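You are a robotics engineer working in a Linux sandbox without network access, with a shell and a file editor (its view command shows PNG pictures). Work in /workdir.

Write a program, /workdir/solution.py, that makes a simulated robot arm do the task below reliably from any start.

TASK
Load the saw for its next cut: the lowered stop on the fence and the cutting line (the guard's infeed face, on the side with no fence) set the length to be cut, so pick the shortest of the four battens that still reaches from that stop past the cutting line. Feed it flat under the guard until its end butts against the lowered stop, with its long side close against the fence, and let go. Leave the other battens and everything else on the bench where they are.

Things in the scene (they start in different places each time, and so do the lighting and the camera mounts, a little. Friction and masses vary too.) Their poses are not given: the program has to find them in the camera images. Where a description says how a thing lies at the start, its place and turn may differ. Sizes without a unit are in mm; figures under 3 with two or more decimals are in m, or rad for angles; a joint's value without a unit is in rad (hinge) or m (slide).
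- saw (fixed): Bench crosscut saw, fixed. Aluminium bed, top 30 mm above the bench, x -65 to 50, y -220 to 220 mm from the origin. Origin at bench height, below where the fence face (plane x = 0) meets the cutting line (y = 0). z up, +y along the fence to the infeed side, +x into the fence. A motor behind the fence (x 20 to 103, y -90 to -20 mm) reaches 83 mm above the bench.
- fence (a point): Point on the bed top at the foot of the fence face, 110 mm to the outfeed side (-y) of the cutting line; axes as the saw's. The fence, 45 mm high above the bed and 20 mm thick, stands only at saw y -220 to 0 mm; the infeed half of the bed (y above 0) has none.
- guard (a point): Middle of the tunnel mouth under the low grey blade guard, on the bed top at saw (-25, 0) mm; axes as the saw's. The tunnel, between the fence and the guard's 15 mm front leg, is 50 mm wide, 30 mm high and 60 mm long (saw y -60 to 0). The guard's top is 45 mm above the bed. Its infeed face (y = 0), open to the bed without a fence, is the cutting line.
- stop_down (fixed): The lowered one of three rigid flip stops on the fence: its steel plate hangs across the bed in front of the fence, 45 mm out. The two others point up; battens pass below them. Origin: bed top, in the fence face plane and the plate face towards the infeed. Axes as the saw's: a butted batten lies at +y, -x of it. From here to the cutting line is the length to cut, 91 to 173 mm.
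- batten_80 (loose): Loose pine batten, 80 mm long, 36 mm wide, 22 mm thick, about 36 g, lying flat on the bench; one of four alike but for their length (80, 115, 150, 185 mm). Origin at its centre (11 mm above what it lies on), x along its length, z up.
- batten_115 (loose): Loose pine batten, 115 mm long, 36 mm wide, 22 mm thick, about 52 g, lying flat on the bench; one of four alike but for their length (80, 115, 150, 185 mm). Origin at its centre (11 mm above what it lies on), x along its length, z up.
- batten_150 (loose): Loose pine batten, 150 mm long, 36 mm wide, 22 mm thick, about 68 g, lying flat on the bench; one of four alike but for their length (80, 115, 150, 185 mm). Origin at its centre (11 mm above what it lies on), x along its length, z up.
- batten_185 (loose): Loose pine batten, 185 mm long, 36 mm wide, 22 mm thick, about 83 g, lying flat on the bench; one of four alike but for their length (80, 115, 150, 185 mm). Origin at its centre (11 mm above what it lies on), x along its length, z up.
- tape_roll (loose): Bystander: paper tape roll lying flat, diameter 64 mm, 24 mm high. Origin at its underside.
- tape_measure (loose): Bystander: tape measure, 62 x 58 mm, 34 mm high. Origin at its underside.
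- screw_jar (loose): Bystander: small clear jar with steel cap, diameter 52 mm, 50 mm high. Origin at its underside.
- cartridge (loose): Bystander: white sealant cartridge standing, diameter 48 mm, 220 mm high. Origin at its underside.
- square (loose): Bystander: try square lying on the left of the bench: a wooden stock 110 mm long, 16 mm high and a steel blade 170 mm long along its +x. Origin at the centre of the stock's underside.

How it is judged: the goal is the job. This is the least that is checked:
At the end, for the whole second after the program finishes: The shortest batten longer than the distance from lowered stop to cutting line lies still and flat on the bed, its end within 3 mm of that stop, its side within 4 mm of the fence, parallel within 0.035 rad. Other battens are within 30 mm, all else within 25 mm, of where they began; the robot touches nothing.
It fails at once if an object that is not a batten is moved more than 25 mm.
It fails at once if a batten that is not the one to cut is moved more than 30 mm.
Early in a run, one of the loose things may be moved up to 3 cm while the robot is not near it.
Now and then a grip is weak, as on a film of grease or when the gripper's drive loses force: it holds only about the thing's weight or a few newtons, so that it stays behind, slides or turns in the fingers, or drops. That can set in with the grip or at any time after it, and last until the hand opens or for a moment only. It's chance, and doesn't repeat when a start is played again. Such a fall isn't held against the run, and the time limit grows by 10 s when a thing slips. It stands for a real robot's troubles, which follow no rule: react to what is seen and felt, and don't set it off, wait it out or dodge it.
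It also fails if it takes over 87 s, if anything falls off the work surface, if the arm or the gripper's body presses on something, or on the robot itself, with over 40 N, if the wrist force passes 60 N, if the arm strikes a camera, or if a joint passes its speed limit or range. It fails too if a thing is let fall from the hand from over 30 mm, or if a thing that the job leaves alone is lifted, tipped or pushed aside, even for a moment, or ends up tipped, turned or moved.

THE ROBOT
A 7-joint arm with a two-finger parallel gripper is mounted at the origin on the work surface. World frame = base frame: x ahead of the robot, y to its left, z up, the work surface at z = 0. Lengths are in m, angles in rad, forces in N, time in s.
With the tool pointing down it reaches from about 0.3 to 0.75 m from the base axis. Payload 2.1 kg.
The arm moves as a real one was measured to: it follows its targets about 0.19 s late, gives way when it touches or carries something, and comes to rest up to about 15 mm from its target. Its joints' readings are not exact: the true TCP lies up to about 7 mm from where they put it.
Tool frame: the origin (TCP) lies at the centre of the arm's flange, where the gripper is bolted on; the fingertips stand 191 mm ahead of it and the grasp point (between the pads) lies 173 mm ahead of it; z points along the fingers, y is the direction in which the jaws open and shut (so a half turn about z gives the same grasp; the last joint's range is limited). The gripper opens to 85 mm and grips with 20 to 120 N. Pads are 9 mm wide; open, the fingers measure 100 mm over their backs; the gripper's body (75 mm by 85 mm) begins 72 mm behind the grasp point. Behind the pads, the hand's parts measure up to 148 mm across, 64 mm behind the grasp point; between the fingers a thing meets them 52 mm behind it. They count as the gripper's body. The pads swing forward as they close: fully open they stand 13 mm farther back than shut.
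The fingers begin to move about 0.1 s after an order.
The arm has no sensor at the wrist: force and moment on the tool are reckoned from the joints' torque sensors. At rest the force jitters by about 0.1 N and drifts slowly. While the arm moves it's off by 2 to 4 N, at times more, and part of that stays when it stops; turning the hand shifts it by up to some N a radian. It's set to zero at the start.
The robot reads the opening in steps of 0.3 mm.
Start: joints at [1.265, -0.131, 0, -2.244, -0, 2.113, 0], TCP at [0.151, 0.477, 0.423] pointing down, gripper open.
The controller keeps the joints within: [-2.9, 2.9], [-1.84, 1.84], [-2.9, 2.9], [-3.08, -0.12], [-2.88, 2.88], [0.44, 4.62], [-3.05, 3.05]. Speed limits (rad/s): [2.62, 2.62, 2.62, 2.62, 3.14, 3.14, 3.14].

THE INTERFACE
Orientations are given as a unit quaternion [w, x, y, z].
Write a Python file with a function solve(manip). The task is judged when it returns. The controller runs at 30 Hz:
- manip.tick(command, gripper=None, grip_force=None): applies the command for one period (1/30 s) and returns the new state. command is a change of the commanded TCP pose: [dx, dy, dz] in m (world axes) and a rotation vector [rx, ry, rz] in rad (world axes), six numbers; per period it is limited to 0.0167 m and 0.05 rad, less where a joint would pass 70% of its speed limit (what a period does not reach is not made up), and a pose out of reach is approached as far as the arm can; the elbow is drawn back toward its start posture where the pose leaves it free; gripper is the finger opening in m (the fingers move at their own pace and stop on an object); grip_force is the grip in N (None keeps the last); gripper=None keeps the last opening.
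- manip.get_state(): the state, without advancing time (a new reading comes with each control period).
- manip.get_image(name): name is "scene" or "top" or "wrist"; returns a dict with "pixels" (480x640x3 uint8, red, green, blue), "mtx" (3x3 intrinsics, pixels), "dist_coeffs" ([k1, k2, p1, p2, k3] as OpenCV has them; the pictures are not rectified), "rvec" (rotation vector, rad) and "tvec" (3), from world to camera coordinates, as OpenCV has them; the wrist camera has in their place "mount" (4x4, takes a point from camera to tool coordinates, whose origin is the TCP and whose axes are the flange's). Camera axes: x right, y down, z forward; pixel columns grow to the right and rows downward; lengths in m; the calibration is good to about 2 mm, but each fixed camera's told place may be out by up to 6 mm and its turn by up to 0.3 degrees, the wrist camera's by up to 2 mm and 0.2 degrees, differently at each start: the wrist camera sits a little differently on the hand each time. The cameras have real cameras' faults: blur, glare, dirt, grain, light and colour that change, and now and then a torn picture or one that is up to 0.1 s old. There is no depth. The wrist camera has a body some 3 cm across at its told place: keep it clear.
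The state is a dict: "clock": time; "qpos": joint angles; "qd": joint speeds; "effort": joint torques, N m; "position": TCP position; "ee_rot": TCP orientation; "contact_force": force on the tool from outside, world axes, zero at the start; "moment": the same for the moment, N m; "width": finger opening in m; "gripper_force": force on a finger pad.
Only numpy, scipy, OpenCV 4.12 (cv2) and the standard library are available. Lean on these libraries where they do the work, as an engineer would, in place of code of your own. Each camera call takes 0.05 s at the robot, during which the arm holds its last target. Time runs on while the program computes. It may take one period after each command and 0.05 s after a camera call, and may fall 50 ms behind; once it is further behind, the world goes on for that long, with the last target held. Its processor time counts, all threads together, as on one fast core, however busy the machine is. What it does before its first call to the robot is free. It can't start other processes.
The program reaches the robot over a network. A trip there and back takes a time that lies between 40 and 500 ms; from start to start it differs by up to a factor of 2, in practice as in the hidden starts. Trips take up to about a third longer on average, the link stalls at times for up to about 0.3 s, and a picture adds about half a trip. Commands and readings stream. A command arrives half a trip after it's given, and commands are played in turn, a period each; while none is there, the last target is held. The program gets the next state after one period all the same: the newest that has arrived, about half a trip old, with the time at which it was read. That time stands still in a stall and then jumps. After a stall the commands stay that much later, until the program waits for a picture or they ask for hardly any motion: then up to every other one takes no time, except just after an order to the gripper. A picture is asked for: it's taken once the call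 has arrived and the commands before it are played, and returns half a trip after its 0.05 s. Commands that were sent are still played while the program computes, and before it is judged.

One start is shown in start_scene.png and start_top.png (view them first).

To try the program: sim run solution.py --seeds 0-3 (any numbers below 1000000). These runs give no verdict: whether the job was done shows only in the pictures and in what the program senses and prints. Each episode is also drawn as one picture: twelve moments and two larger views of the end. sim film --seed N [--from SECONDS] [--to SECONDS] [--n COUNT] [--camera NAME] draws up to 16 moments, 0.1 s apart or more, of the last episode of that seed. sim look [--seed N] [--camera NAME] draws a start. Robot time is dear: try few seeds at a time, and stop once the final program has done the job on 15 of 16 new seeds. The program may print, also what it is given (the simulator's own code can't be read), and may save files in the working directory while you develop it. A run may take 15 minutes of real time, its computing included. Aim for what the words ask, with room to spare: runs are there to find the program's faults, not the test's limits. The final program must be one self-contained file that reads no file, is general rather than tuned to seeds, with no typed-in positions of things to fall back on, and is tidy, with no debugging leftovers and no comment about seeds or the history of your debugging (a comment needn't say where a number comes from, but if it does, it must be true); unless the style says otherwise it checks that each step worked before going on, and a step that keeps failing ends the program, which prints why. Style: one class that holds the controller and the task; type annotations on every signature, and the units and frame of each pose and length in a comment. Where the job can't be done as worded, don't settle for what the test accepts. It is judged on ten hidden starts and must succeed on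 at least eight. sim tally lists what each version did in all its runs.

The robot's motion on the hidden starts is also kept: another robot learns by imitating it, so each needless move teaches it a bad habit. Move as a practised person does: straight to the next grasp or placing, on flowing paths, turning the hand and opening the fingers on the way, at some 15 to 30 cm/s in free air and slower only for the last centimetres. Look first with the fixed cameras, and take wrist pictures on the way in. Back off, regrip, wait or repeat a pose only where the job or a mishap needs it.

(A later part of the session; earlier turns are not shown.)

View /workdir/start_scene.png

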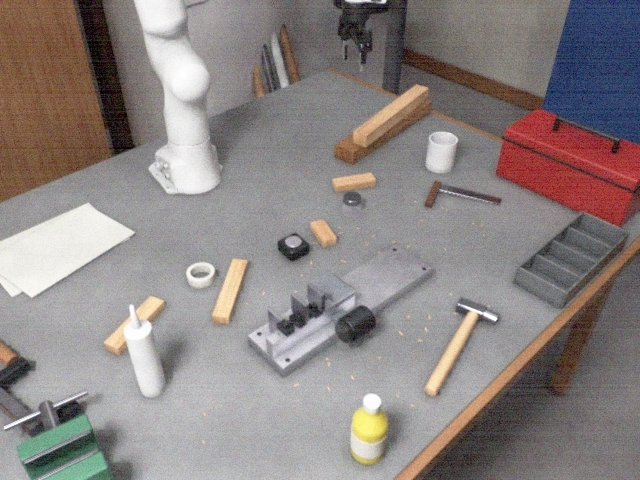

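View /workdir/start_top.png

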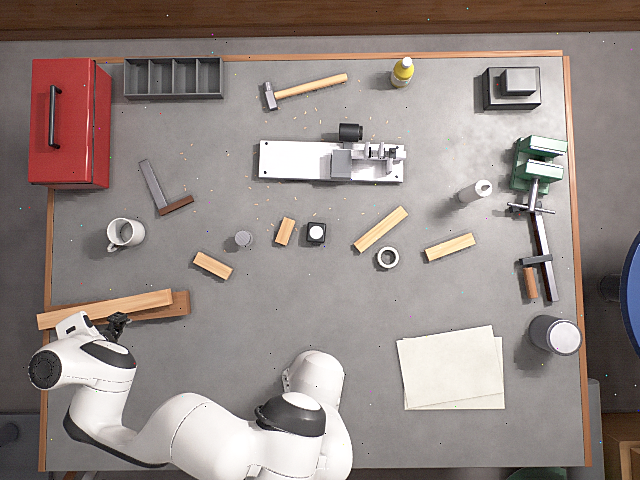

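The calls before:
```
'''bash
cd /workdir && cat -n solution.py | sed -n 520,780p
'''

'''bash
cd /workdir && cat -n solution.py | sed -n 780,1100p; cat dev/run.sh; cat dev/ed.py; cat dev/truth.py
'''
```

```text
   520	        """Steer the hand to pose `target` (world) for a period, feeding friction and lag forward.
   521	
   522	        With `relaxing` the arm is there already, and only the load on it is taken off.
   523	        """
   524	        tool = displaced(target, self.trim) @ np.linalg.inv(HAND)  # pose in world
   525	        reached, jacobian = kinematics(self.joints)
   526	        inverse = np.linalg.pinv(jacobian)
   527	        elbow = ELBOW_GAIN * (self.posture - self.joints)
   528	        change = elbow + inverse @ (twist_between(reached, tool) - jacobian @ elbow)
   529	        self.joints = self.joints + change
   530	        if relaxing:
   531	            change, self.rates, self.sliding = np.zeros((3, 7))
   532	        speedup = 0.5 * (change / DT - self.rates)
   533	        self.rates = self.rates + speedup
   534	        self.sliding = np.clip(self.sliding + np.clip(change / 0.001, -0.4, 0.4), -1, 1)
   535	        torque = (FRICTION * self.sliding + TORQUE_BIAS - LIFT_BIAS * jacobian[2]
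   536	                  + (JOINT_DAMPING + jacobian.T @ TOOL_DAMPING @ jacobian) @ change / DT
   537	                  + (JOINT_INERTIA + jacobian.T @ TOOL_INERTIA @ jacobian) @ speedup / DT)
   538	        lead = jacobian @ np.linalg.solve(JOINT_STIFFNESS + jacobian.T @ TOOL_STIFFNESS @ jacobian, torque)
   539	        command = twist_between(self.commanded, displaced(tool, lead))
   540	        # Within the robot's limits for a period, so that all of the command is carried out.
   541	        command /= max(1, np.linalg.norm(command[:3]) / 0.016, np.linalg.norm(command[3:]) / 0.048,
   542	                       abs(inverse @ command).max() / 0.054)
   543	        self.commanded = displaced(self.commanded, command)
   544	        clock = self.state["clock"]
   545	        self.state = self.manip.tick(command, gripper=self.opening, grip_force=GRIP_FORCE)
   546	        self.target = target
   547	        self.history = self.history[1:] + [(target, self.trim, touching)]
   548	        if self.state["clock"] > clock and self.stale > 1:
   549	            self.backlog = max(self.backlog, self.stale + 1)
   550	        self.stale = 0 if self.state["clock"] > clock else self.stale + 1
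   551	        if not (self.stale or touching):
   552	            self.update_trim()
   553	        if self.held is not None:
   554	            self.batten = self.hand() @ self.held
   555	
   556	    def update_trim(self) -> None:
   557	        """Learn the arm's error across its path, chiefly while it moves slowly in free air."""
   558	        target, trim, touching = self.history[-self.delay]
   559	        if touching:
   560	            return
   561	        motion = LEVER * twist_between(self.history[-self.delay - 5][0], self.history[-self.delay + 2][0])
   562	        error = LEVER * twist_between(self.hand(), target)
   563	        error -= motion * (motion @ error) / (motion @ motion + 0.001 ** 2)
   564	        gain = 0.1 / (1 + motion @ motion / 0.02 ** 2)
   565	        limit = 0.008 / LEVER
   566	        self.trim = np.clip(self.trim + gain * (trim + error / LEVER - self.trim), -limit, limit)
   567	
   568	    def hold(self, periods: int, touching: bool = False) -> None:
   569	        """Keep the target for some periods."""
   570	        for _ in range(periods):
   571	            self.step(self.target, touching)
   572	
   573	    def catch_up(self) -> None:
   574	        """Keep the target until the readings show the end of the last move."""
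   575	        waited = 0
   576	        while waited < max(7, self.delay - 2) + self.backlog or self.stale:
   577	            self.hold(1, touching=True)
   578	            waited += 1
   579	
   580	    def relax(self) -> None:
   581	        """Stop pressing: make the target the pose the hand is in."""
   582	        self.step(self.hand(), touching=True, relaxing=True)
   583	
   584	    def brake(self) -> None:
   585	        """Bring the hand smoothly to rest."""
   586	        motion = twist_between(self.history[-2][0], self.target)
   587	        for share in np.linspace(0.9, 0, 9):
   588	            self.step(displaced(self.target, share * motion))
   589	
   590	    def move(self, corners: Sequence[tuple[Array, float]], touching: bool = False,
   591	             then: float | None = None) -> None:
   592	        """Sweep the hand past corners (pose in world, speed in m/s), minding force and grip.
   593	
   594	        `then` is an opening (m) that the fingers start for just as the hand arrives.
   595	        """
   596	        rows = timed(curve([(self.target, corners[0][1]), *corners]))
   597	        if np.hypot(rows[:, 0], rows[:, 1]).max() > REACH:
   598	            raise RuntimeError("the path leaves the arm's reach")
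   599	        limit = max(FORCE_LIMIT, np.linalg.norm(self.state["contact_force"]) + 8)  # N
   600	        pressing: set[float] = set()  # s, times of the readings in a row that are over the limit
   601	        for index, row in enumerate(rows):
   602	            if then is not None and index >= len(rows) - 4:
   603	                self.opening = then
   604	            self.step(pose(*row), touching)
   605	            over = np.linalg.norm(self.state["contact_force"]) > limit
   606	            pressing = pressing | {self.state["clock"]} if over else set()
   607	            if len(pressing) > 1:
   608	                self.relax()
   609	                self.catch_up()
   610	                raise RuntimeError("the hand met something in its way")
   611	            if self.held is not None and self.state["width"] < EMPTY:
   612	                self.held, self.opening = None, STRADDLE
   613	                self.brake()
   614	                raise RuntimeError("the batten slipped out of the fingers")
   615	
   616	    def carry(self, corners: Sequence[tuple[Array, float]], touching: bool = False) -> None:
   617	        """move(), with the corners given as poses in world of the batten held."""
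   618	        grip = np.linalg.inv(self.held)  # hand pose in batten
   619	        self.move([(frame @ grip, speed) for frame, speed in corners], touching)
   620	
   621	    def close(self) -> None:
   622	        """Shut the fingers on the batten and note how it lies in them."""
   623	        self.opening = 0.0
   624	        width = start = self.state["width"]  # m
   625	        for _ in range(self.delay + 40):
   626	            self.hold(1, touching=True)
   627	            if not self.stale:
   628	                width, before = self.state["width"], width
   629	                if width < EMPTY or (width < min(WIDTH + 0.006, start - 0.003) and before - width < 0.001):
   630	                    break
   631	        if not EMPTY < width < WIDTH + 0.006:
   632	            raise RuntimeError("the fingers did not close on the batten")
   633	        x, _, z, _, pitch, _ = coordinates(relative(self.hand(), self.batten))
   634	        on_edge = width < (WIDTH + THICK) / 2
   635	        self.held = pose(x, 0, z, 0, pitch, np.pi / 2 * on_edge)  # the jaws centre and square it
   636	
   637	    def release(self) -> None:
   638	        """Open the fingers, staying put until they have left the batten."""
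   639	        self.opening = STRADDLE
   640	        self.catch_up()
   641	        self.held = None
   642	
   643	    # ------------------------------------------------------------ looking
   644	
   645	    def fixed_views(self) -> list[View]:
   646	        """The top and scene pictures; the time one takes also tells the link's delay."""
   647	        images, clocks = [], []
   648	        for name in ("top", "scene"):
   649	            images.append(self.manip.get_image(name))
   650	            clocks.append(self.manip.get_state()["clock"])
   651	        # s; the shorter of two reckonings, as the link may have stalled during either.
   652	        trip = min(clocks[0] - self.state["clock"] - 0.05, (clocks[1] - clocks[0] - 0.05) / 1.5)
   653	        self.delay = round((np.clip(trip, 0.04, 0.5) + 0.13) / DT)
   654	        return [make_view(image, np.linalg.inv(displaced(np.eye(4), np.r_[image["tvec"], image["rvec"]])))
   655	                for image in images]
   656	
   657	    def wrist_view(self) -> View:
   658	        """A wrist picture once the arm is still, with the gripper masked out."""
   659	        self.hold(2)
   660	        image = self.manip.get_image("wrist")
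   661	        self.state, self.backlog = self.manip.get_state(), 0
   662	        hand = self.hand()
   663	        view = make_view(image, hand @ np.linalg.inv(HAND) @ image["mount"])
   664	        # Boxes round the fingers, the knuckles and the palm; m, hand frame.
   665	        inner = self.state["width"] / 2 - 0.002
   666	        tip = 0.012 * (self.state["width"] / OPEN) ** 3 - 0.004
   667	        for side in (-1, 1):
   668	            mask(view, hand, (-0.008, 0.008), (side * inner, side * (inner + 0.016)), (tip, 0.07))
   669	            mask(view, hand, (-0.018, 0.018), (side * (inner - 0.004), side * 0.08), (tip + 0.065, 0.12))
   670	        mask(view, hand, (-0.022, 0.022), (-0.08, 0.08), (0.105, 0.13))
   671	        return view
   672	
   673	    def survey(self) -> None:
   674	        """Find the saw, its lowered stop and the battens, and choose the batten to load."""
   675	        trouble = "the saw is not to be seen"
   676	        for _ in range(TRIES):
   677	            top, scene = self.fixed_views()
   678	            saw = find_saw(top)
   679	            if saw is None:
   680	                continue
   681	            self.saw, self.cut = saw, find_cut(top, saw)
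   682	            self.length = min(length for length in LENGTHS if length > self.cut)
   683	            self.others = find_battens(top, scene, saw)
   684	            if self.length in self.others:
   685	                self.batten = self.others.pop(self.length)
   686	                return
   687	            trouble = f"the {1000 * self.length:.0f} mm batten is not to be seen"
   688	        raise RuntimeError(trouble)
   689	
   690	    def fit_batten(self, view: View, guess: Array, spread: Sequence[float], reach: int) -> tuple[Array, float]:
   691	        """fit_outline() for the batten to load; poses in world."""
   692	        return fit_outline(view, "warmth", lambda eye: batten_outline(self.length, eye), guess, spread, reach)
   693	
   694	    def fit_saw(self, view: View, stride: Sequence[float], spread: Sequence[float], reach: int) -> tuple[Array, float]:
   695	        """fit_outline() for the saw; if it fits ill, also from a `stride` (m, saw xy) either side."""
   696	        fits = []
   697	        for side in (0, -1, 1):
   698	            saw, share = fit_outline(view, "grey", saw_outline, self.saw @ pose(*side * np.array(stride)), spread, reach)
   699	            fits.append((saw, share - 0.05 * abs(side) - 20 * max(abs(saw[2, 3]) - 0.004, 0)))  # it is on the bench
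   700	            if fits[-1][1] > 0.85:
   701	                break
   702	        return max(fits, key=lambda result: result[1])
   703	
   704	    def spot_batten(self, view: View, radius: float) -> Array | None:
   705	        """The batten's rough pose in world: the likeliest shape within `radius` (m) of where it was."""
   706	        shapes = []
   707	        for frame, length, width in wooden_shapes(view, self.batten[2, 3], self.others):
   708	            away = np.linalg.norm(frame[:2, 3] - self.batten[:2, 3])  # m
   709	            if -0.4 * self.length < length - self.length < 0.04 and abs(width - WIDTH) < 0.02 and away < radius:
   710	                shapes.append((abs(length - self.length) + abs(width - WIDTH) + 0.3 * away, frame))
   711	        return min(shapes, key=lambda shape: shape[0], default=(0, None))[1]
   712	
   713	    def measure_batten(self, view: View, rough: Array) -> Array | None:
   714	        """The batten's pose in world from a rough one: lying flat or, after a fall, otherwise."""
   715	        eye = view["camera"][:3, 3]  # m, world
   716	
   717	        def fit(z: float, roll: float, spread: Sequence[float], doubt: float) -> tuple[Array, float]:
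   718	            guess = rough @ pose(roll=roll)  # slid along the line of sight to world height z
   719	            guess[:3, 3] = eye + (rough[:3, 3] - eye) * (z - eye[2]) / (rough[2, 3] - eye[2])
   720	            fitted, share = self.fit_batten(view, guess, spread, 14)
   721	            return fitted, share - doubt
   722	
   723	        floor = self.floor(rough)
   724	        flat, share = fit(floor + THICK / 2, 0, (0.01, 0.004, 0.002, 0.002, 0.002, 0.1), 0)
   725	        # The height of what it lies on is known better than one picture tells it.
   726	        if abs(flat[2, 3] - floor - THICK / 2) < 0.011:
   727	            flat = levelled(flat, floor + THICK / 2)
   728	        fits = [(flat, share)]
   729	        if share < 0.9:
   730	            fits.append(fit(floor + WIDTH / 2, np.pi / 2, (0.01, 0.002, 0.004, 0.002, 0.1, 0.002), 0.05))
   731	            fits += [fit(BED_Z, roll, (0.01, 0.01, 0.015, 0.2, 0.2, 0.1), 0.22) for roll in (0, -0.6, 0.6)]
   732	        fitted, share = max(fits, key=lambda result: result[1])
   733	        return fitted if share > 0.55 else None
   734	
   735	    # ------------------------------------------------------------ the job
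   736	
   737	    def on_bed(self, y: float, gap: float, lift: float = 0.0) -> Array:
   738	        """World pose of a batten centred at saw y, `gap` from the fence and `lift` above the bed (m)."""
   739	        return self.saw @ pose(-WIDTH / 2 - gap, y, BED_Z + THICK / 2 + lift, np.pi / 2)
   740	
   741	    def floor(self, frame: Array) -> float:
   742	        """World height (m) of the bed or the bench, whichever is below a pose in world."""
   743	        x, y, _ = relative(self.saw, frame)[:3, 3]
   744	        return BED_Z if BED_X[0] < x < BED_X[1] and abs(y) < BED_Y else 0.0
   745	
   746	    def over_outfeed(self, points: ArrayLike) -> bool:
   747	        """Whether any of the points (m, world) is above, or just beside, the saw's tall half."""
   748	        x, y, _ = transform(np.linalg.inv(self.saw), points).T
   749	        return bool(np.any((x > BED_X[0] - 0.012) & (-BED_Y - 0.01 < y) & (y < 0.005)))
   750	
   751	    def handier_way(self, batten: Array) -> Array:
   752	        """A batten's pose in world, end for end if that spares the wrist a turn or its limit."""
   753	        bearing = np.arctan2(batten[1, 3], batten[0, 3])
   754	
   755	        def effort(frame: Array) -> float:
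   756	            yaw = coordinates(frame)[3]
   757	            return (abs(yaw - coordinates(self.target)[3]) + abs(yaw - coordinates(self.on_bed(0, 0))[3])
   758	                    + 100 * (abs(bearing - yaw) > WRIST_RANGE))
   759	
   760	        return min(batten, batten @ pose(yaw=np.pi), key=effort)
   761	
   762	    def fly(self, goal: Array) -> None:
   763	        """Take the empty hand to a pose in world, staying high and wide of the robot's base."""
   764	        rows = np.linspace(coordinates(self.target), coordinates(goal), 4)
   765	        if np.linalg.norm(goal[:2, 3] - self.target[:2, 3]) > 0.15:
   766	            rows = wide_of_base(rows)
   767	            rows[1:3, 2] = np.maximum(rows[1:3, 2], CLEAR_Z)
   768	        self.opening = LOOKING
   769	        self.move([(pose(*row), FAST) for row in rows[1:]])
   770	
   771	    def approach(self) -> None:
   772	        """Fly above the batten and measure it with the wrist camera."""
   773	        expected = self.batten[:2, 3]  # m, world
   774	        for _ in range(2):
   775	            # Slightly behind its middle (m, batten x), the camera sees both its ends.
   776	            x, y, z, yaw, _, _ = coordinates(self.handier_way(self.batten) @ pose(x=0.012))
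   777	            self.fly(pose(x, y, CLEAR_Z if self.over_outfeed([[x, y, z]]) else z + HOVER, yaw))
   778	            view = self.wrist_view()
   779	            rough = self.spot_batten(view, 0.08)
   780	            if rough is None:
```

```text
   780	            if rough is None:
   781	                break
   782	            self.batten = self.handier_way(rough)
   783	            fitted = self.measure_batten(view, self.batten)
   784	            if fitted is not None and np.linalg.norm(fitted[:2, 3] - (x, y)) < 0.06:
   785	                self.batten, self.beside = fitted, find_round_things(view, fitted)
   786	                if not self.mishaps:
   787	                    self.register(fitted[:2, 3] - expected)
   788	                return
   789	        raise RuntimeError("the wrist camera cannot make out the batten")
   790	
   791	    def register(self, offset: Array) -> None:
   792	        """Shift what the fixed cameras saw by most of the batten's offset (m, world xy) from there."""
   793	        if np.linalg.norm(offset) < 0.016:  # else the batten itself has been moved
   794	            shift = pose(*0.7 * offset)
   795	            self.saw = shift @ self.saw
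   796	            self.others = {length: shift @ other for length, other in self.others.items()}
   797	
   798	    def descend(self, grip: Array, opening: float, wary: bool) -> None:
   799	        """Lower the hand, `opening` (m) wide, along its fingers to a pose in world, and start to shut."""
   800	        self.opening = opening
   801	        speeds = (0.10, 0.04, 0.04) if wary else (FAST, 0.18, SLOW)  # m/s
   802	        self.move([(grip @ pose(z=height), speed) for height, speed in zip((0.08, 0.035, 0), speeds)], then=0.0)
   803	
   804	    def room(self, grip: Array, opening: float) -> tuple[float, int]:
   805	        """The fingers' least clearance (m) and its side (hand y), at pose `grip` (world) and `opening` (m)."""
   806	        boxes = [(self.saw @ pose(np.mean(BED_X)), (np.ptp(BED_X) / 2, BED_Y), BED_Z),  # pose, half sizes, top
   807	                 *((other, (length / 2, WIDTH / 2), THICK) for length, other in self.others.items())]
   808	        gaps = [(np.inf, 1)]
   809	        for side in (-1, 1):
   810	            finger = transform(grip, [[x, side * (opening / 2 + y), 0]
   811	                                      for x in (-FINGER_HALF, 0, FINGER_HALF) for y in (0, FINGER_THICK)])  # m, world
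   812	            gaps += [((abs(transform(np.linalg.inv(frame), finger)[:, :2]) - half).max(axis=1).min(), side)
   813	                     for frame, half, top in boxes if grip[2, 3] < top]
   814	            gaps += [(np.linalg.norm((finger - centre)[:, :2], axis=1).min() - radius, side)
   815	                     for centre, radius in self.beside]
   816	        return min(gaps)
   817	
   818	    def drag(self, distance: float) -> None:
   819	        """Draw the batten sideways (m, hand y) with the shut fingertips pressed on its top."""
   820	        top = self.batten[2, 3] + abs(self.batten[2, 1:3]) @ (WIDTH, THICK) / 2  # m, world z
   821	        start = levelled(self.batten, top) @ pose(y=0.004 * np.sign(distance))
   822	        self.opening = 0.0
   823	        self.move([(start @ pose(z=0.04), 0.15), (start @ pose(z=0.012), 0.03), (start @ pose(z=-0.007), 0.03)], True)
   824	        self.move([(start @ pose(y=distance, z=-0.007), 0.04)], touching=True)
   825	        self.move([(start @ pose(y=distance, z=0.03), 0.15)], touching=True)
   826	
   827	    def pick(self) -> None:
   828	        """Grip the batten as near its middle as its neighbours allow."""
   829	        x, y, z, yaw, pitch, _ = coordinates(self.batten)
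   830	        middle = pose(x, y, z, yaw, pitch) @ pose(z=TIP_HEIGHT - THICK / 2)  # hand pose in world
   831	        across = abs(relative(middle, self.batten)[1, 1:3]) @ (WIDTH, THICK)  # m, between the jaws
   832	        choices = []
   833	        for along in np.arange(-0.05, 0.051, 0.005):  # m, batten x
   834	            for spare, penalty in ((0.015, 0), (0.010, 0.003)):  # m: the opening beyond the batten; its price
   835	                if abs(along) < self.length / 2 - 0.015:
   836	                    room, side = self.room(middle @ pose(along), across + spare)
   837	                    merit = (min(room, 0.008) - penalty - 0.08 * abs(along) - 0.006 * (not self.feedable(along))
   838	                             - 0.02 * any(abs(along - tried) < 0.028 for tried in self.missed))
   839	                    choices.append((merit, along, across + spare, room, side))
   840	        _, along, opening, room, side = max(choices)
   841	        if room < (0.002 if self.mishaps else -0.003):  # m; only a fall is likely to hem it in
   842	            room, side = self.room(middle, opening)
   843	            self.drag(side * (min(room, 0) - 0.009))
   844	            raise RuntimeError("the batten had to be drawn out to make room for the fingers")
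   845	        self.leaned = abs(self.batten[2, 2]) < np.cos(0.03)
   846	        self.missed.append(along)
   847	        self.descend(middle @ pose(along), opening, wary=self.mishaps > 0 or room < 0.005)
   848	        self.close()
   849	        self.missed = []
   850	
   851	    def feedable(self, along: float) -> bool:
   852	        """Whether a grip at batten x `along` (m) leaves enough ahead to feed, and that end in view."""
   853	        return FEED_END + 0.012 < self.length / 2 + along < 0.108
   854	
   855	    def bring(self) -> None:
   856	        """Lift the batten and carry it, round the guard and the stops, above the infeed."""
   857	        centre = self.held[0, 3]  # m, hand x
   858	        stand_off = max(LINE_UP_Y, self.length / 2 - centre + 0.015)  # m, saw y of the hand
   859	        start, end = coordinates(self.target), coordinates(self.on_bed(stand_off, -0.002, LINE_UP_LIFT))
   860	        lifted = np.r_[start[:2], max(end[2], start[2] + 0.02), start[3:]]
   861	        direct = np.linspace(lifted, end, 4)
   862	        direct[1:3, 3] += (end[3] - start[3]) * np.array([0.2, 0.28])  # most of the turn comes early
   863	        footprint = [[centre + share * self.length, y, 0]
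   864	                     for share in np.linspace(-0.5, 0.5, 7) for y in (-0.02, 0.02)]  # m, hand frame
   865	        # Ever wider ways round and, failing those, one over the guard's corner; m, saw frame.
   866	        detours = [[[-d, 0, 0], [-d, min(2 * d, (end[1] - start[1]) / 3), 0]] for d in np.arange(0.01, 0.11, 0.015)]
   867	        for detour in (np.zeros((2, 3)), *detours, [[-0.07, 0, 0.03], [-0.07, 0, 0.03]]):
   868	            rows = direct.copy()
   869	            rows[1:3, :3] += detour @ self.saw[:3, :3].T
   870	            corners = [(pose(z=0.012) @ self.target, FAST), *((pose(*row), FAST) for row in wide_of_base(rows))]
   871	            path = curve([(self.target, FAST), *corners])[80::6]
   872	            if not self.over_outfeed(np.vstack([transform(pose(*row[:6]), footprint) for row in path])):
   873	                break
   874	        self.move(corners)
   875	
   876	    def line_up(self) -> None:
   877	        """Measure the saw, and the batten in the hand, in one wrist picture."""
   878	        view = self.wrist_view()
   879	        if self.state["width"] < EMPTY:
   880	            raise RuntimeError("the batten slipped out of the fingers")
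   881	        if abs(self.state["width"] - WIDTH) > 0.006:
   882	            raise RuntimeError("the batten is not held by its sides")
   883	        hand = self.hand()
   884	        batten, share = self.fit_batten(view, hand @ self.held, (0.01, 0.002, 0.001, 0.002, 0.05, 0.002), 20)
   885	        x, y, _, _, pitch, _ = coordinates(relative(self.held, relative(hand, batten)))
   886	        if share < 0.5 or abs(pitch) > 0.1:
   887	            self.held = relative(hand, batten)
   888	            raise RuntimeError("the batten has turned in the fingers")
   889	        gripped, self.held = -self.held[0, 3], self.held @ pose(x, y)
   890	        if self.leaned or not self.feedable(gripped) or abs(x) > 0.012:
   891	            raise RuntimeError("the batten is not held as the feed needs it")
   892	        half = np.array([self.length, WIDTH, THICK]) / 2 + 0.003
   893	        mask(view, batten, *np.column_stack([-half, half]))
   894	        saw, share = self.fit_saw(view, (0.012, 0), (0.008, 0.001, 0.002, 0.002, 0.002, 0.008), 20)
   895	        if share < 0.4:
   896	            raise RuntimeError("the wrist camera cannot make out the saw's bed")
   897	        self.saw = levelled(saw @ pose(y=find_mouth(view, saw)), 0)
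   898	
   899	    def feed(self) -> None:
   900	        """Lay the batten on the bed, slide it in until the fingers near the guard, and let go."""
   901	        mouth = self.length / 2  # m, saw y of its centre as its end reaches the guard
   902	        last = self.on_bed(FEED_END + self.held[0, 3], ENTRY_GAP / 2, -BED_PRESS)
   903	        self.carry([(self.on_bed(mouth + 0.016, ENTRY_GAP, 0.020), 0.14),
   904	                    (self.on_bed(mouth + 0.013, ENTRY_GAP, ENTRY_LIFT), 0.03),
   905	                    (self.on_bed(mouth - 0.003, ENTRY_GAP, ENTRY_LIFT), SLOW),
   906	                    (last, 0.15)], touching=True)
   907	        self.release()
   908	        if relative(last, self.batten)[0, 3] > 0.012:
   909	            self.relax()
   910	            raise RuntimeError("the batten caught at the guard's mouth")
   911	        self.entered = True
   912	
   913	    def end_grip(self) -> Array:
   914	        """The hand's pose in world for pinching the batten's end, leaning away from the guard."""
   915	        depth = np.clip(self.length - self.cut - 0.007, 0.0065, 0.011)  # m of batten between the pads
   916	        return self.batten @ pose(self.length / 2 - depth + PAD_HALF, 0, TIP_HEIGHT - THICK / 2, 0, LEAN)
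   917	
   918	    def seat(self) -> None:
   919	        """Pinch the batten's end, slide it along the fence until the stop holds it, and let go."""
   920	        self.close()
   921	        _, start, height = relative(self.saw, self.batten)[:3, 3]  # m, its centre in saw, lying on the bed
   922	        butted = min(self.length / 2 - self.cut, start)  # m, saw y of its centre at the stop
   923	        toe = pose(x=self.length / 2) @ pose(yaw=TOE_IN) @ pose(x=-self.length / 2)  # about the gripped end
   924	
   925	        def pressed(y: float) -> Array:
   926	            # Pressing the overhang instead would lever the far end off, about the fence's corner.
   927	            return self.on_bed(y, -FENCE_PRESS, height - BED_Z - THICK / 2 - BED_PRESS) @ toe
   928	
   929	        corners = [(pressed(butted + share * (start - butted)), speed) for share, speed in ((0.45, 0.14), (0.1, 0.04))]
   930	        for overrun in STOP_PRESS * np.arange(1, 4):  # m
   931	            self.carry([*corners, (pressed(butted - overrun), 0.04)], touching=True)
   932	            self.catch_up()
   933	            if relative(self.target, self.hand())[0, 3] > STOP_PRESS / 2.5:
   934	                break
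   935	            corners = []
   936	        else:
   937	            raise RuntimeError("the batten met no stop")
   938	        self.relax()
   939	        self.hold(2, touching=True)
   940	        self.release()
   941	
   942	    def withdraw(self) -> None:
   943	        """Lift the open hand off the batten, to where the camera sees it either side of the guard."""
   944	        self.move([(self.target @ pose(z=0.05), FAST), (self.on_bed(0.03, 0.006, HOVER), FAST)])
   945	
   946	    def inspect(self) -> None:
   947	        """Check by wrist camera that the batten lies along the fence and reaches the stop."""
   948	        view = self.wrist_view()
   949	        saw, _ = self.fit_saw(view, (0, 0.011), (0.002, 0.004, 0.001, 0.001, 0.001, 0.005), 12)
   950	        saw = saw @ pose(y=np.clip(find_mouth(view, saw) - 0.001, -0.005, 0.005))  # the line stands proud
   951	        overhang = find_overhang(view, saw)
   952	        if overhang is None:
   953	            self.entered = False
   954	            raise RuntimeError("the batten is not under the guard")
   955	        self.saw = levelled(saw, 0)
   956	        # The gap is measured either side of the guard (m, saw y), and carried on to the stop.
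   957	        spans = np.array([[max(0.006 - self.cut, -0.11), GUARD_Y - 0.007], [0.006, np.clip(overhang - 0.002, 0.008, 0.025)]])
   958	        slope, at_mouth = np.polyfit(spans.mean(axis=1), [find_gap(view, saw, ys) for ys in spans], 1)
   959	        centre = overhang - self.length / 2
   960	        self.batten = self.on_bed(centre, at_mouth + slope * centre) @ pose(yaw=slope)
   961	        gap = max(at_mouth, at_mouth - slope * self.cut)
   962	        short = overhang - (self.length - self.cut)
   963	        if gap > GAP_LIMIT or short > SHORT_LIMIT:
   964	            raise RuntimeError(f"the batten lies {1000 * gap:.0f} mm from the fence and {1000 * short:.0f} mm from the stop")
   965	        print(f"Loaded the {1000 * self.length:.0f} mm batten for a cut of {1000 * self.cut:.0f} mm; "
   966	              f"by camera {1000 * gap:.1f} mm from the fence, {1000 * short:.1f} mm from the stop.")
   967	
   968	    def lay_down(self) -> None:
   969	        """Set a badly held batten on the infeed bed; one held on edge is tipped, to fall flat."""
   970	        if not self.floor(self.batten):
   971	            self.bring()
   972	        _, _, _, _, pitch, roll = coordinates(self.held)
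   973	        tip = 0.75 * (roll > np.pi / 4)  # rad
   974	        lift = (WIDTH * np.cos(tip) + THICK * np.sin(tip) - THICK) / 2 if tip else 0.001  # m
   975	        place = self.on_bed(LINE_UP_Y + 0.015, -0.005, lift) @ pose(pitch=pitch - np.clip(pitch, -0.4, 0.4), roll=roll - tip)
   976	        self.carry([(pose(z=0.02) @ place, 0.15), (place, SLOW)], touching=True)
   977	
   978	    def recover(self) -> None:
   979	        """After a mishap: free the hand, and find the batten again."""
   980	        if self.held is not None and self.state["width"] > EMPTY and not self.entered:
   981	            with suppress(RuntimeError):  # meeting the bed early is as good
   982	                self.lay_down()
   983	        if self.opening < STRADDLE:
   984	            self.release()
   985	        if self.entered:
   986	            return
   987	        self.batten = levelled(self.batten, self.floor(self.batten) + THICK / 2)
   988	        x, y, _ = self.batten[:3, 3]
   989	        self.move([(self.target @ pose(z=max(0.8 * CLEAR_Z - self.target[2, 3], 0.005)), FAST),
   990	                   (pose(x, y, CLEAR_Z, coordinates(self.target)[3]) @ pose(x=0.04), FAST)])
   991	        found = self.spot_batten(self.wrist_view(), 0.2)
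   992	        astray = twist_between(self.target, self.hand())
   993	        if np.linalg.norm(astray * LEVER) > 0.007:  # a joint's limit has cut some command short
   994	            self.commanded = displaced(self.commanded, astray)
   995	        if found is None:
   996	            self.fly(self.home)
   997	            sightings = [self.spot_batten(view, 0.35) for view in self.fixed_views()]
   998	            found = next((frame for frame in sightings if frame is not None), None)
   999	        if found is None:
  1000	            raise LookupError("no camera can find the batten again")
  1001	        self.batten = found
  1002	
  1003	    def attempt(self) -> None:
  1004	        """Do what is left of the job."""
  1005	        if not self.entered:
  1006	            self.approach()
  1007	            self.pick()
  1008	            self.bring()
  1009	            self.line_up()
  1010	            self.feed()
  1011	            self.move([(pose(*SLACK * self.saw[:3, 1]) @ self.end_grip(), FAST)], then=0.0)
  1012	            self.seat()
  1013	        elif self.target[2, 3] > GUARD_Z:  # else the seating broke off, and a look comes first
  1014	            self.descend(self.end_grip(), STRADDLE, wary=True)
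  1015	            self.seat()
  1016	        self.withdraw()
  1017	        self.inspect()
  1018	
  1019	    def run(self) -> None:
  1020	        """Do the job, recovering from mishaps while tries and time last."""
  1021	        self.survey()
  1022	        while True:
  1023	            try:
  1024	                if self.mishaps:
  1025	                    self.recover()
  1026	                self.attempt()
  1027	                return
  1028	            except RuntimeError as trouble:
  1029	                self.mishaps += 1
  1030	                if self.mishaps == TRIES or self.state["clock"] > LAST_START:
  1031	                    raise
  1032	                print(f"At {self.state['clock']:.1f} s {trouble}; trying again.")
  1033	
  1034	
  1035	def solve(manip: Any) -> None:
  1036	    """Load the saw, or print why that could not be done."""
  1037	    cv2.setNumThreads(1)
  1038	    try:
  1039	        SawLoader(manip).run()
  1040	    except (RuntimeError, LookupError) as trouble:
  1041	        print(f"Gave up: {trouble}.")
cd /workdir; cat solution.py dev/tail.py $2 > dev/_run.py; sim run dev/_run.py --seeds $1 | tee /tmp/o.txt | sed 's/peaks (.*): /peaks /'
python3 - <<'P'
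import re,os
for s,k in re.findall(r'seed (\d+): (?:(?!\nseed ).)*?KEY ([\d.]+)',open('/tmp/o.txt').read(),re.S): os.rename(f'data/r_{k}.pkl',f'data/r{s}.pkl')
P
s=open('/workdir/solution.py').read()
def rep(a,b):
    global s
    assert s.count(a)==1,(s.count(a),a)
    s=s.replace(a,b)
def between(a,b,new):
    global s
    i=s.index(a);s=s[:i]+new+s[s.index(b,i):]
def save(): open('/workdir/solution.py','w').write(s)
# independent look at the result from the extra inspection picture above the stop
import sys;sys.path.insert(0,'.')
from k import *
from solution import *
o=[]
for s in sys.argv[1:]:
    d=pickle.load(open(f'data/r{s}.pkl','rb'));_,im,st=d['ims'][-1];c=d['cut']
    v=make_view(im,kinematics(st['qpos'])[0]@im['mount']);v['clear'][295:]=0;v['clear'][295:390,250:390]=1;v['rgb']=im['pixels']
    outl=lambda e:np.vstack([edge([-.065,-.07,.03],[-.065,-.22,.03]),edge([-.065,-.22,.03],[-.005,-.22,.03]),edge([-.065,0,.075],[-.065,-.06,.075]),edge([0,-.06,.075],[-.065,-.06,.075]),edge([0,-.06,.075],[0,-.08,.075]),edge([-.045,-c+.002,.079],[-.045,-c-.012,.079])])
    T,sh=fit_outline(v,'grey',outl,d['saw'],(.004,.005,.001,.001,.001,.006),14)
    a=rectify(v,'rgb',T@pose(z=.052),(-.062,.014),(-c-.02,-c+.1),.00025)[...,::-1].copy();a=cv2.normalize(a,None,0,255,cv2.NORM_MINMAX)
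    for x,col in((0,(0,255,0)),(-.036,(0,255,0)),(-.04,(0,0,255))):a[round((x+.062)/.00025),::5]=col
    q=(im['pixels']/255.).astype('f4')**2.2;v['lin']=q[...,0]-q[...,2]*np.float32(np.median(q[:300,:,0]/(q[:300,:,2]+1e-4)))
    w=ndimage.gaussian_filter(rectify(v,'lin',T@pose(z=.052),(-.052,-.032),(-c+.006,-.064),.00025),(3,6),order=(1,0));g=-.036-(-.052+.00025*w.argmax(0))
    print(s,'gap nose/guard %.1f %.1f'%(np.median(g[:40])*1e3,np.median(g[-40:])*1e3),'share %.2f'%sh)
    cv2.putText(a,s,(5,25),0,.8,(255,0,255),2);o.append(a)
o+=[o[0]*0]*(-len(o)%4);cv2.imwrite('pics/c.png',np.vstack([np.hstack(o[i:i+4]) for i in range(0,len(o),4)]))
```

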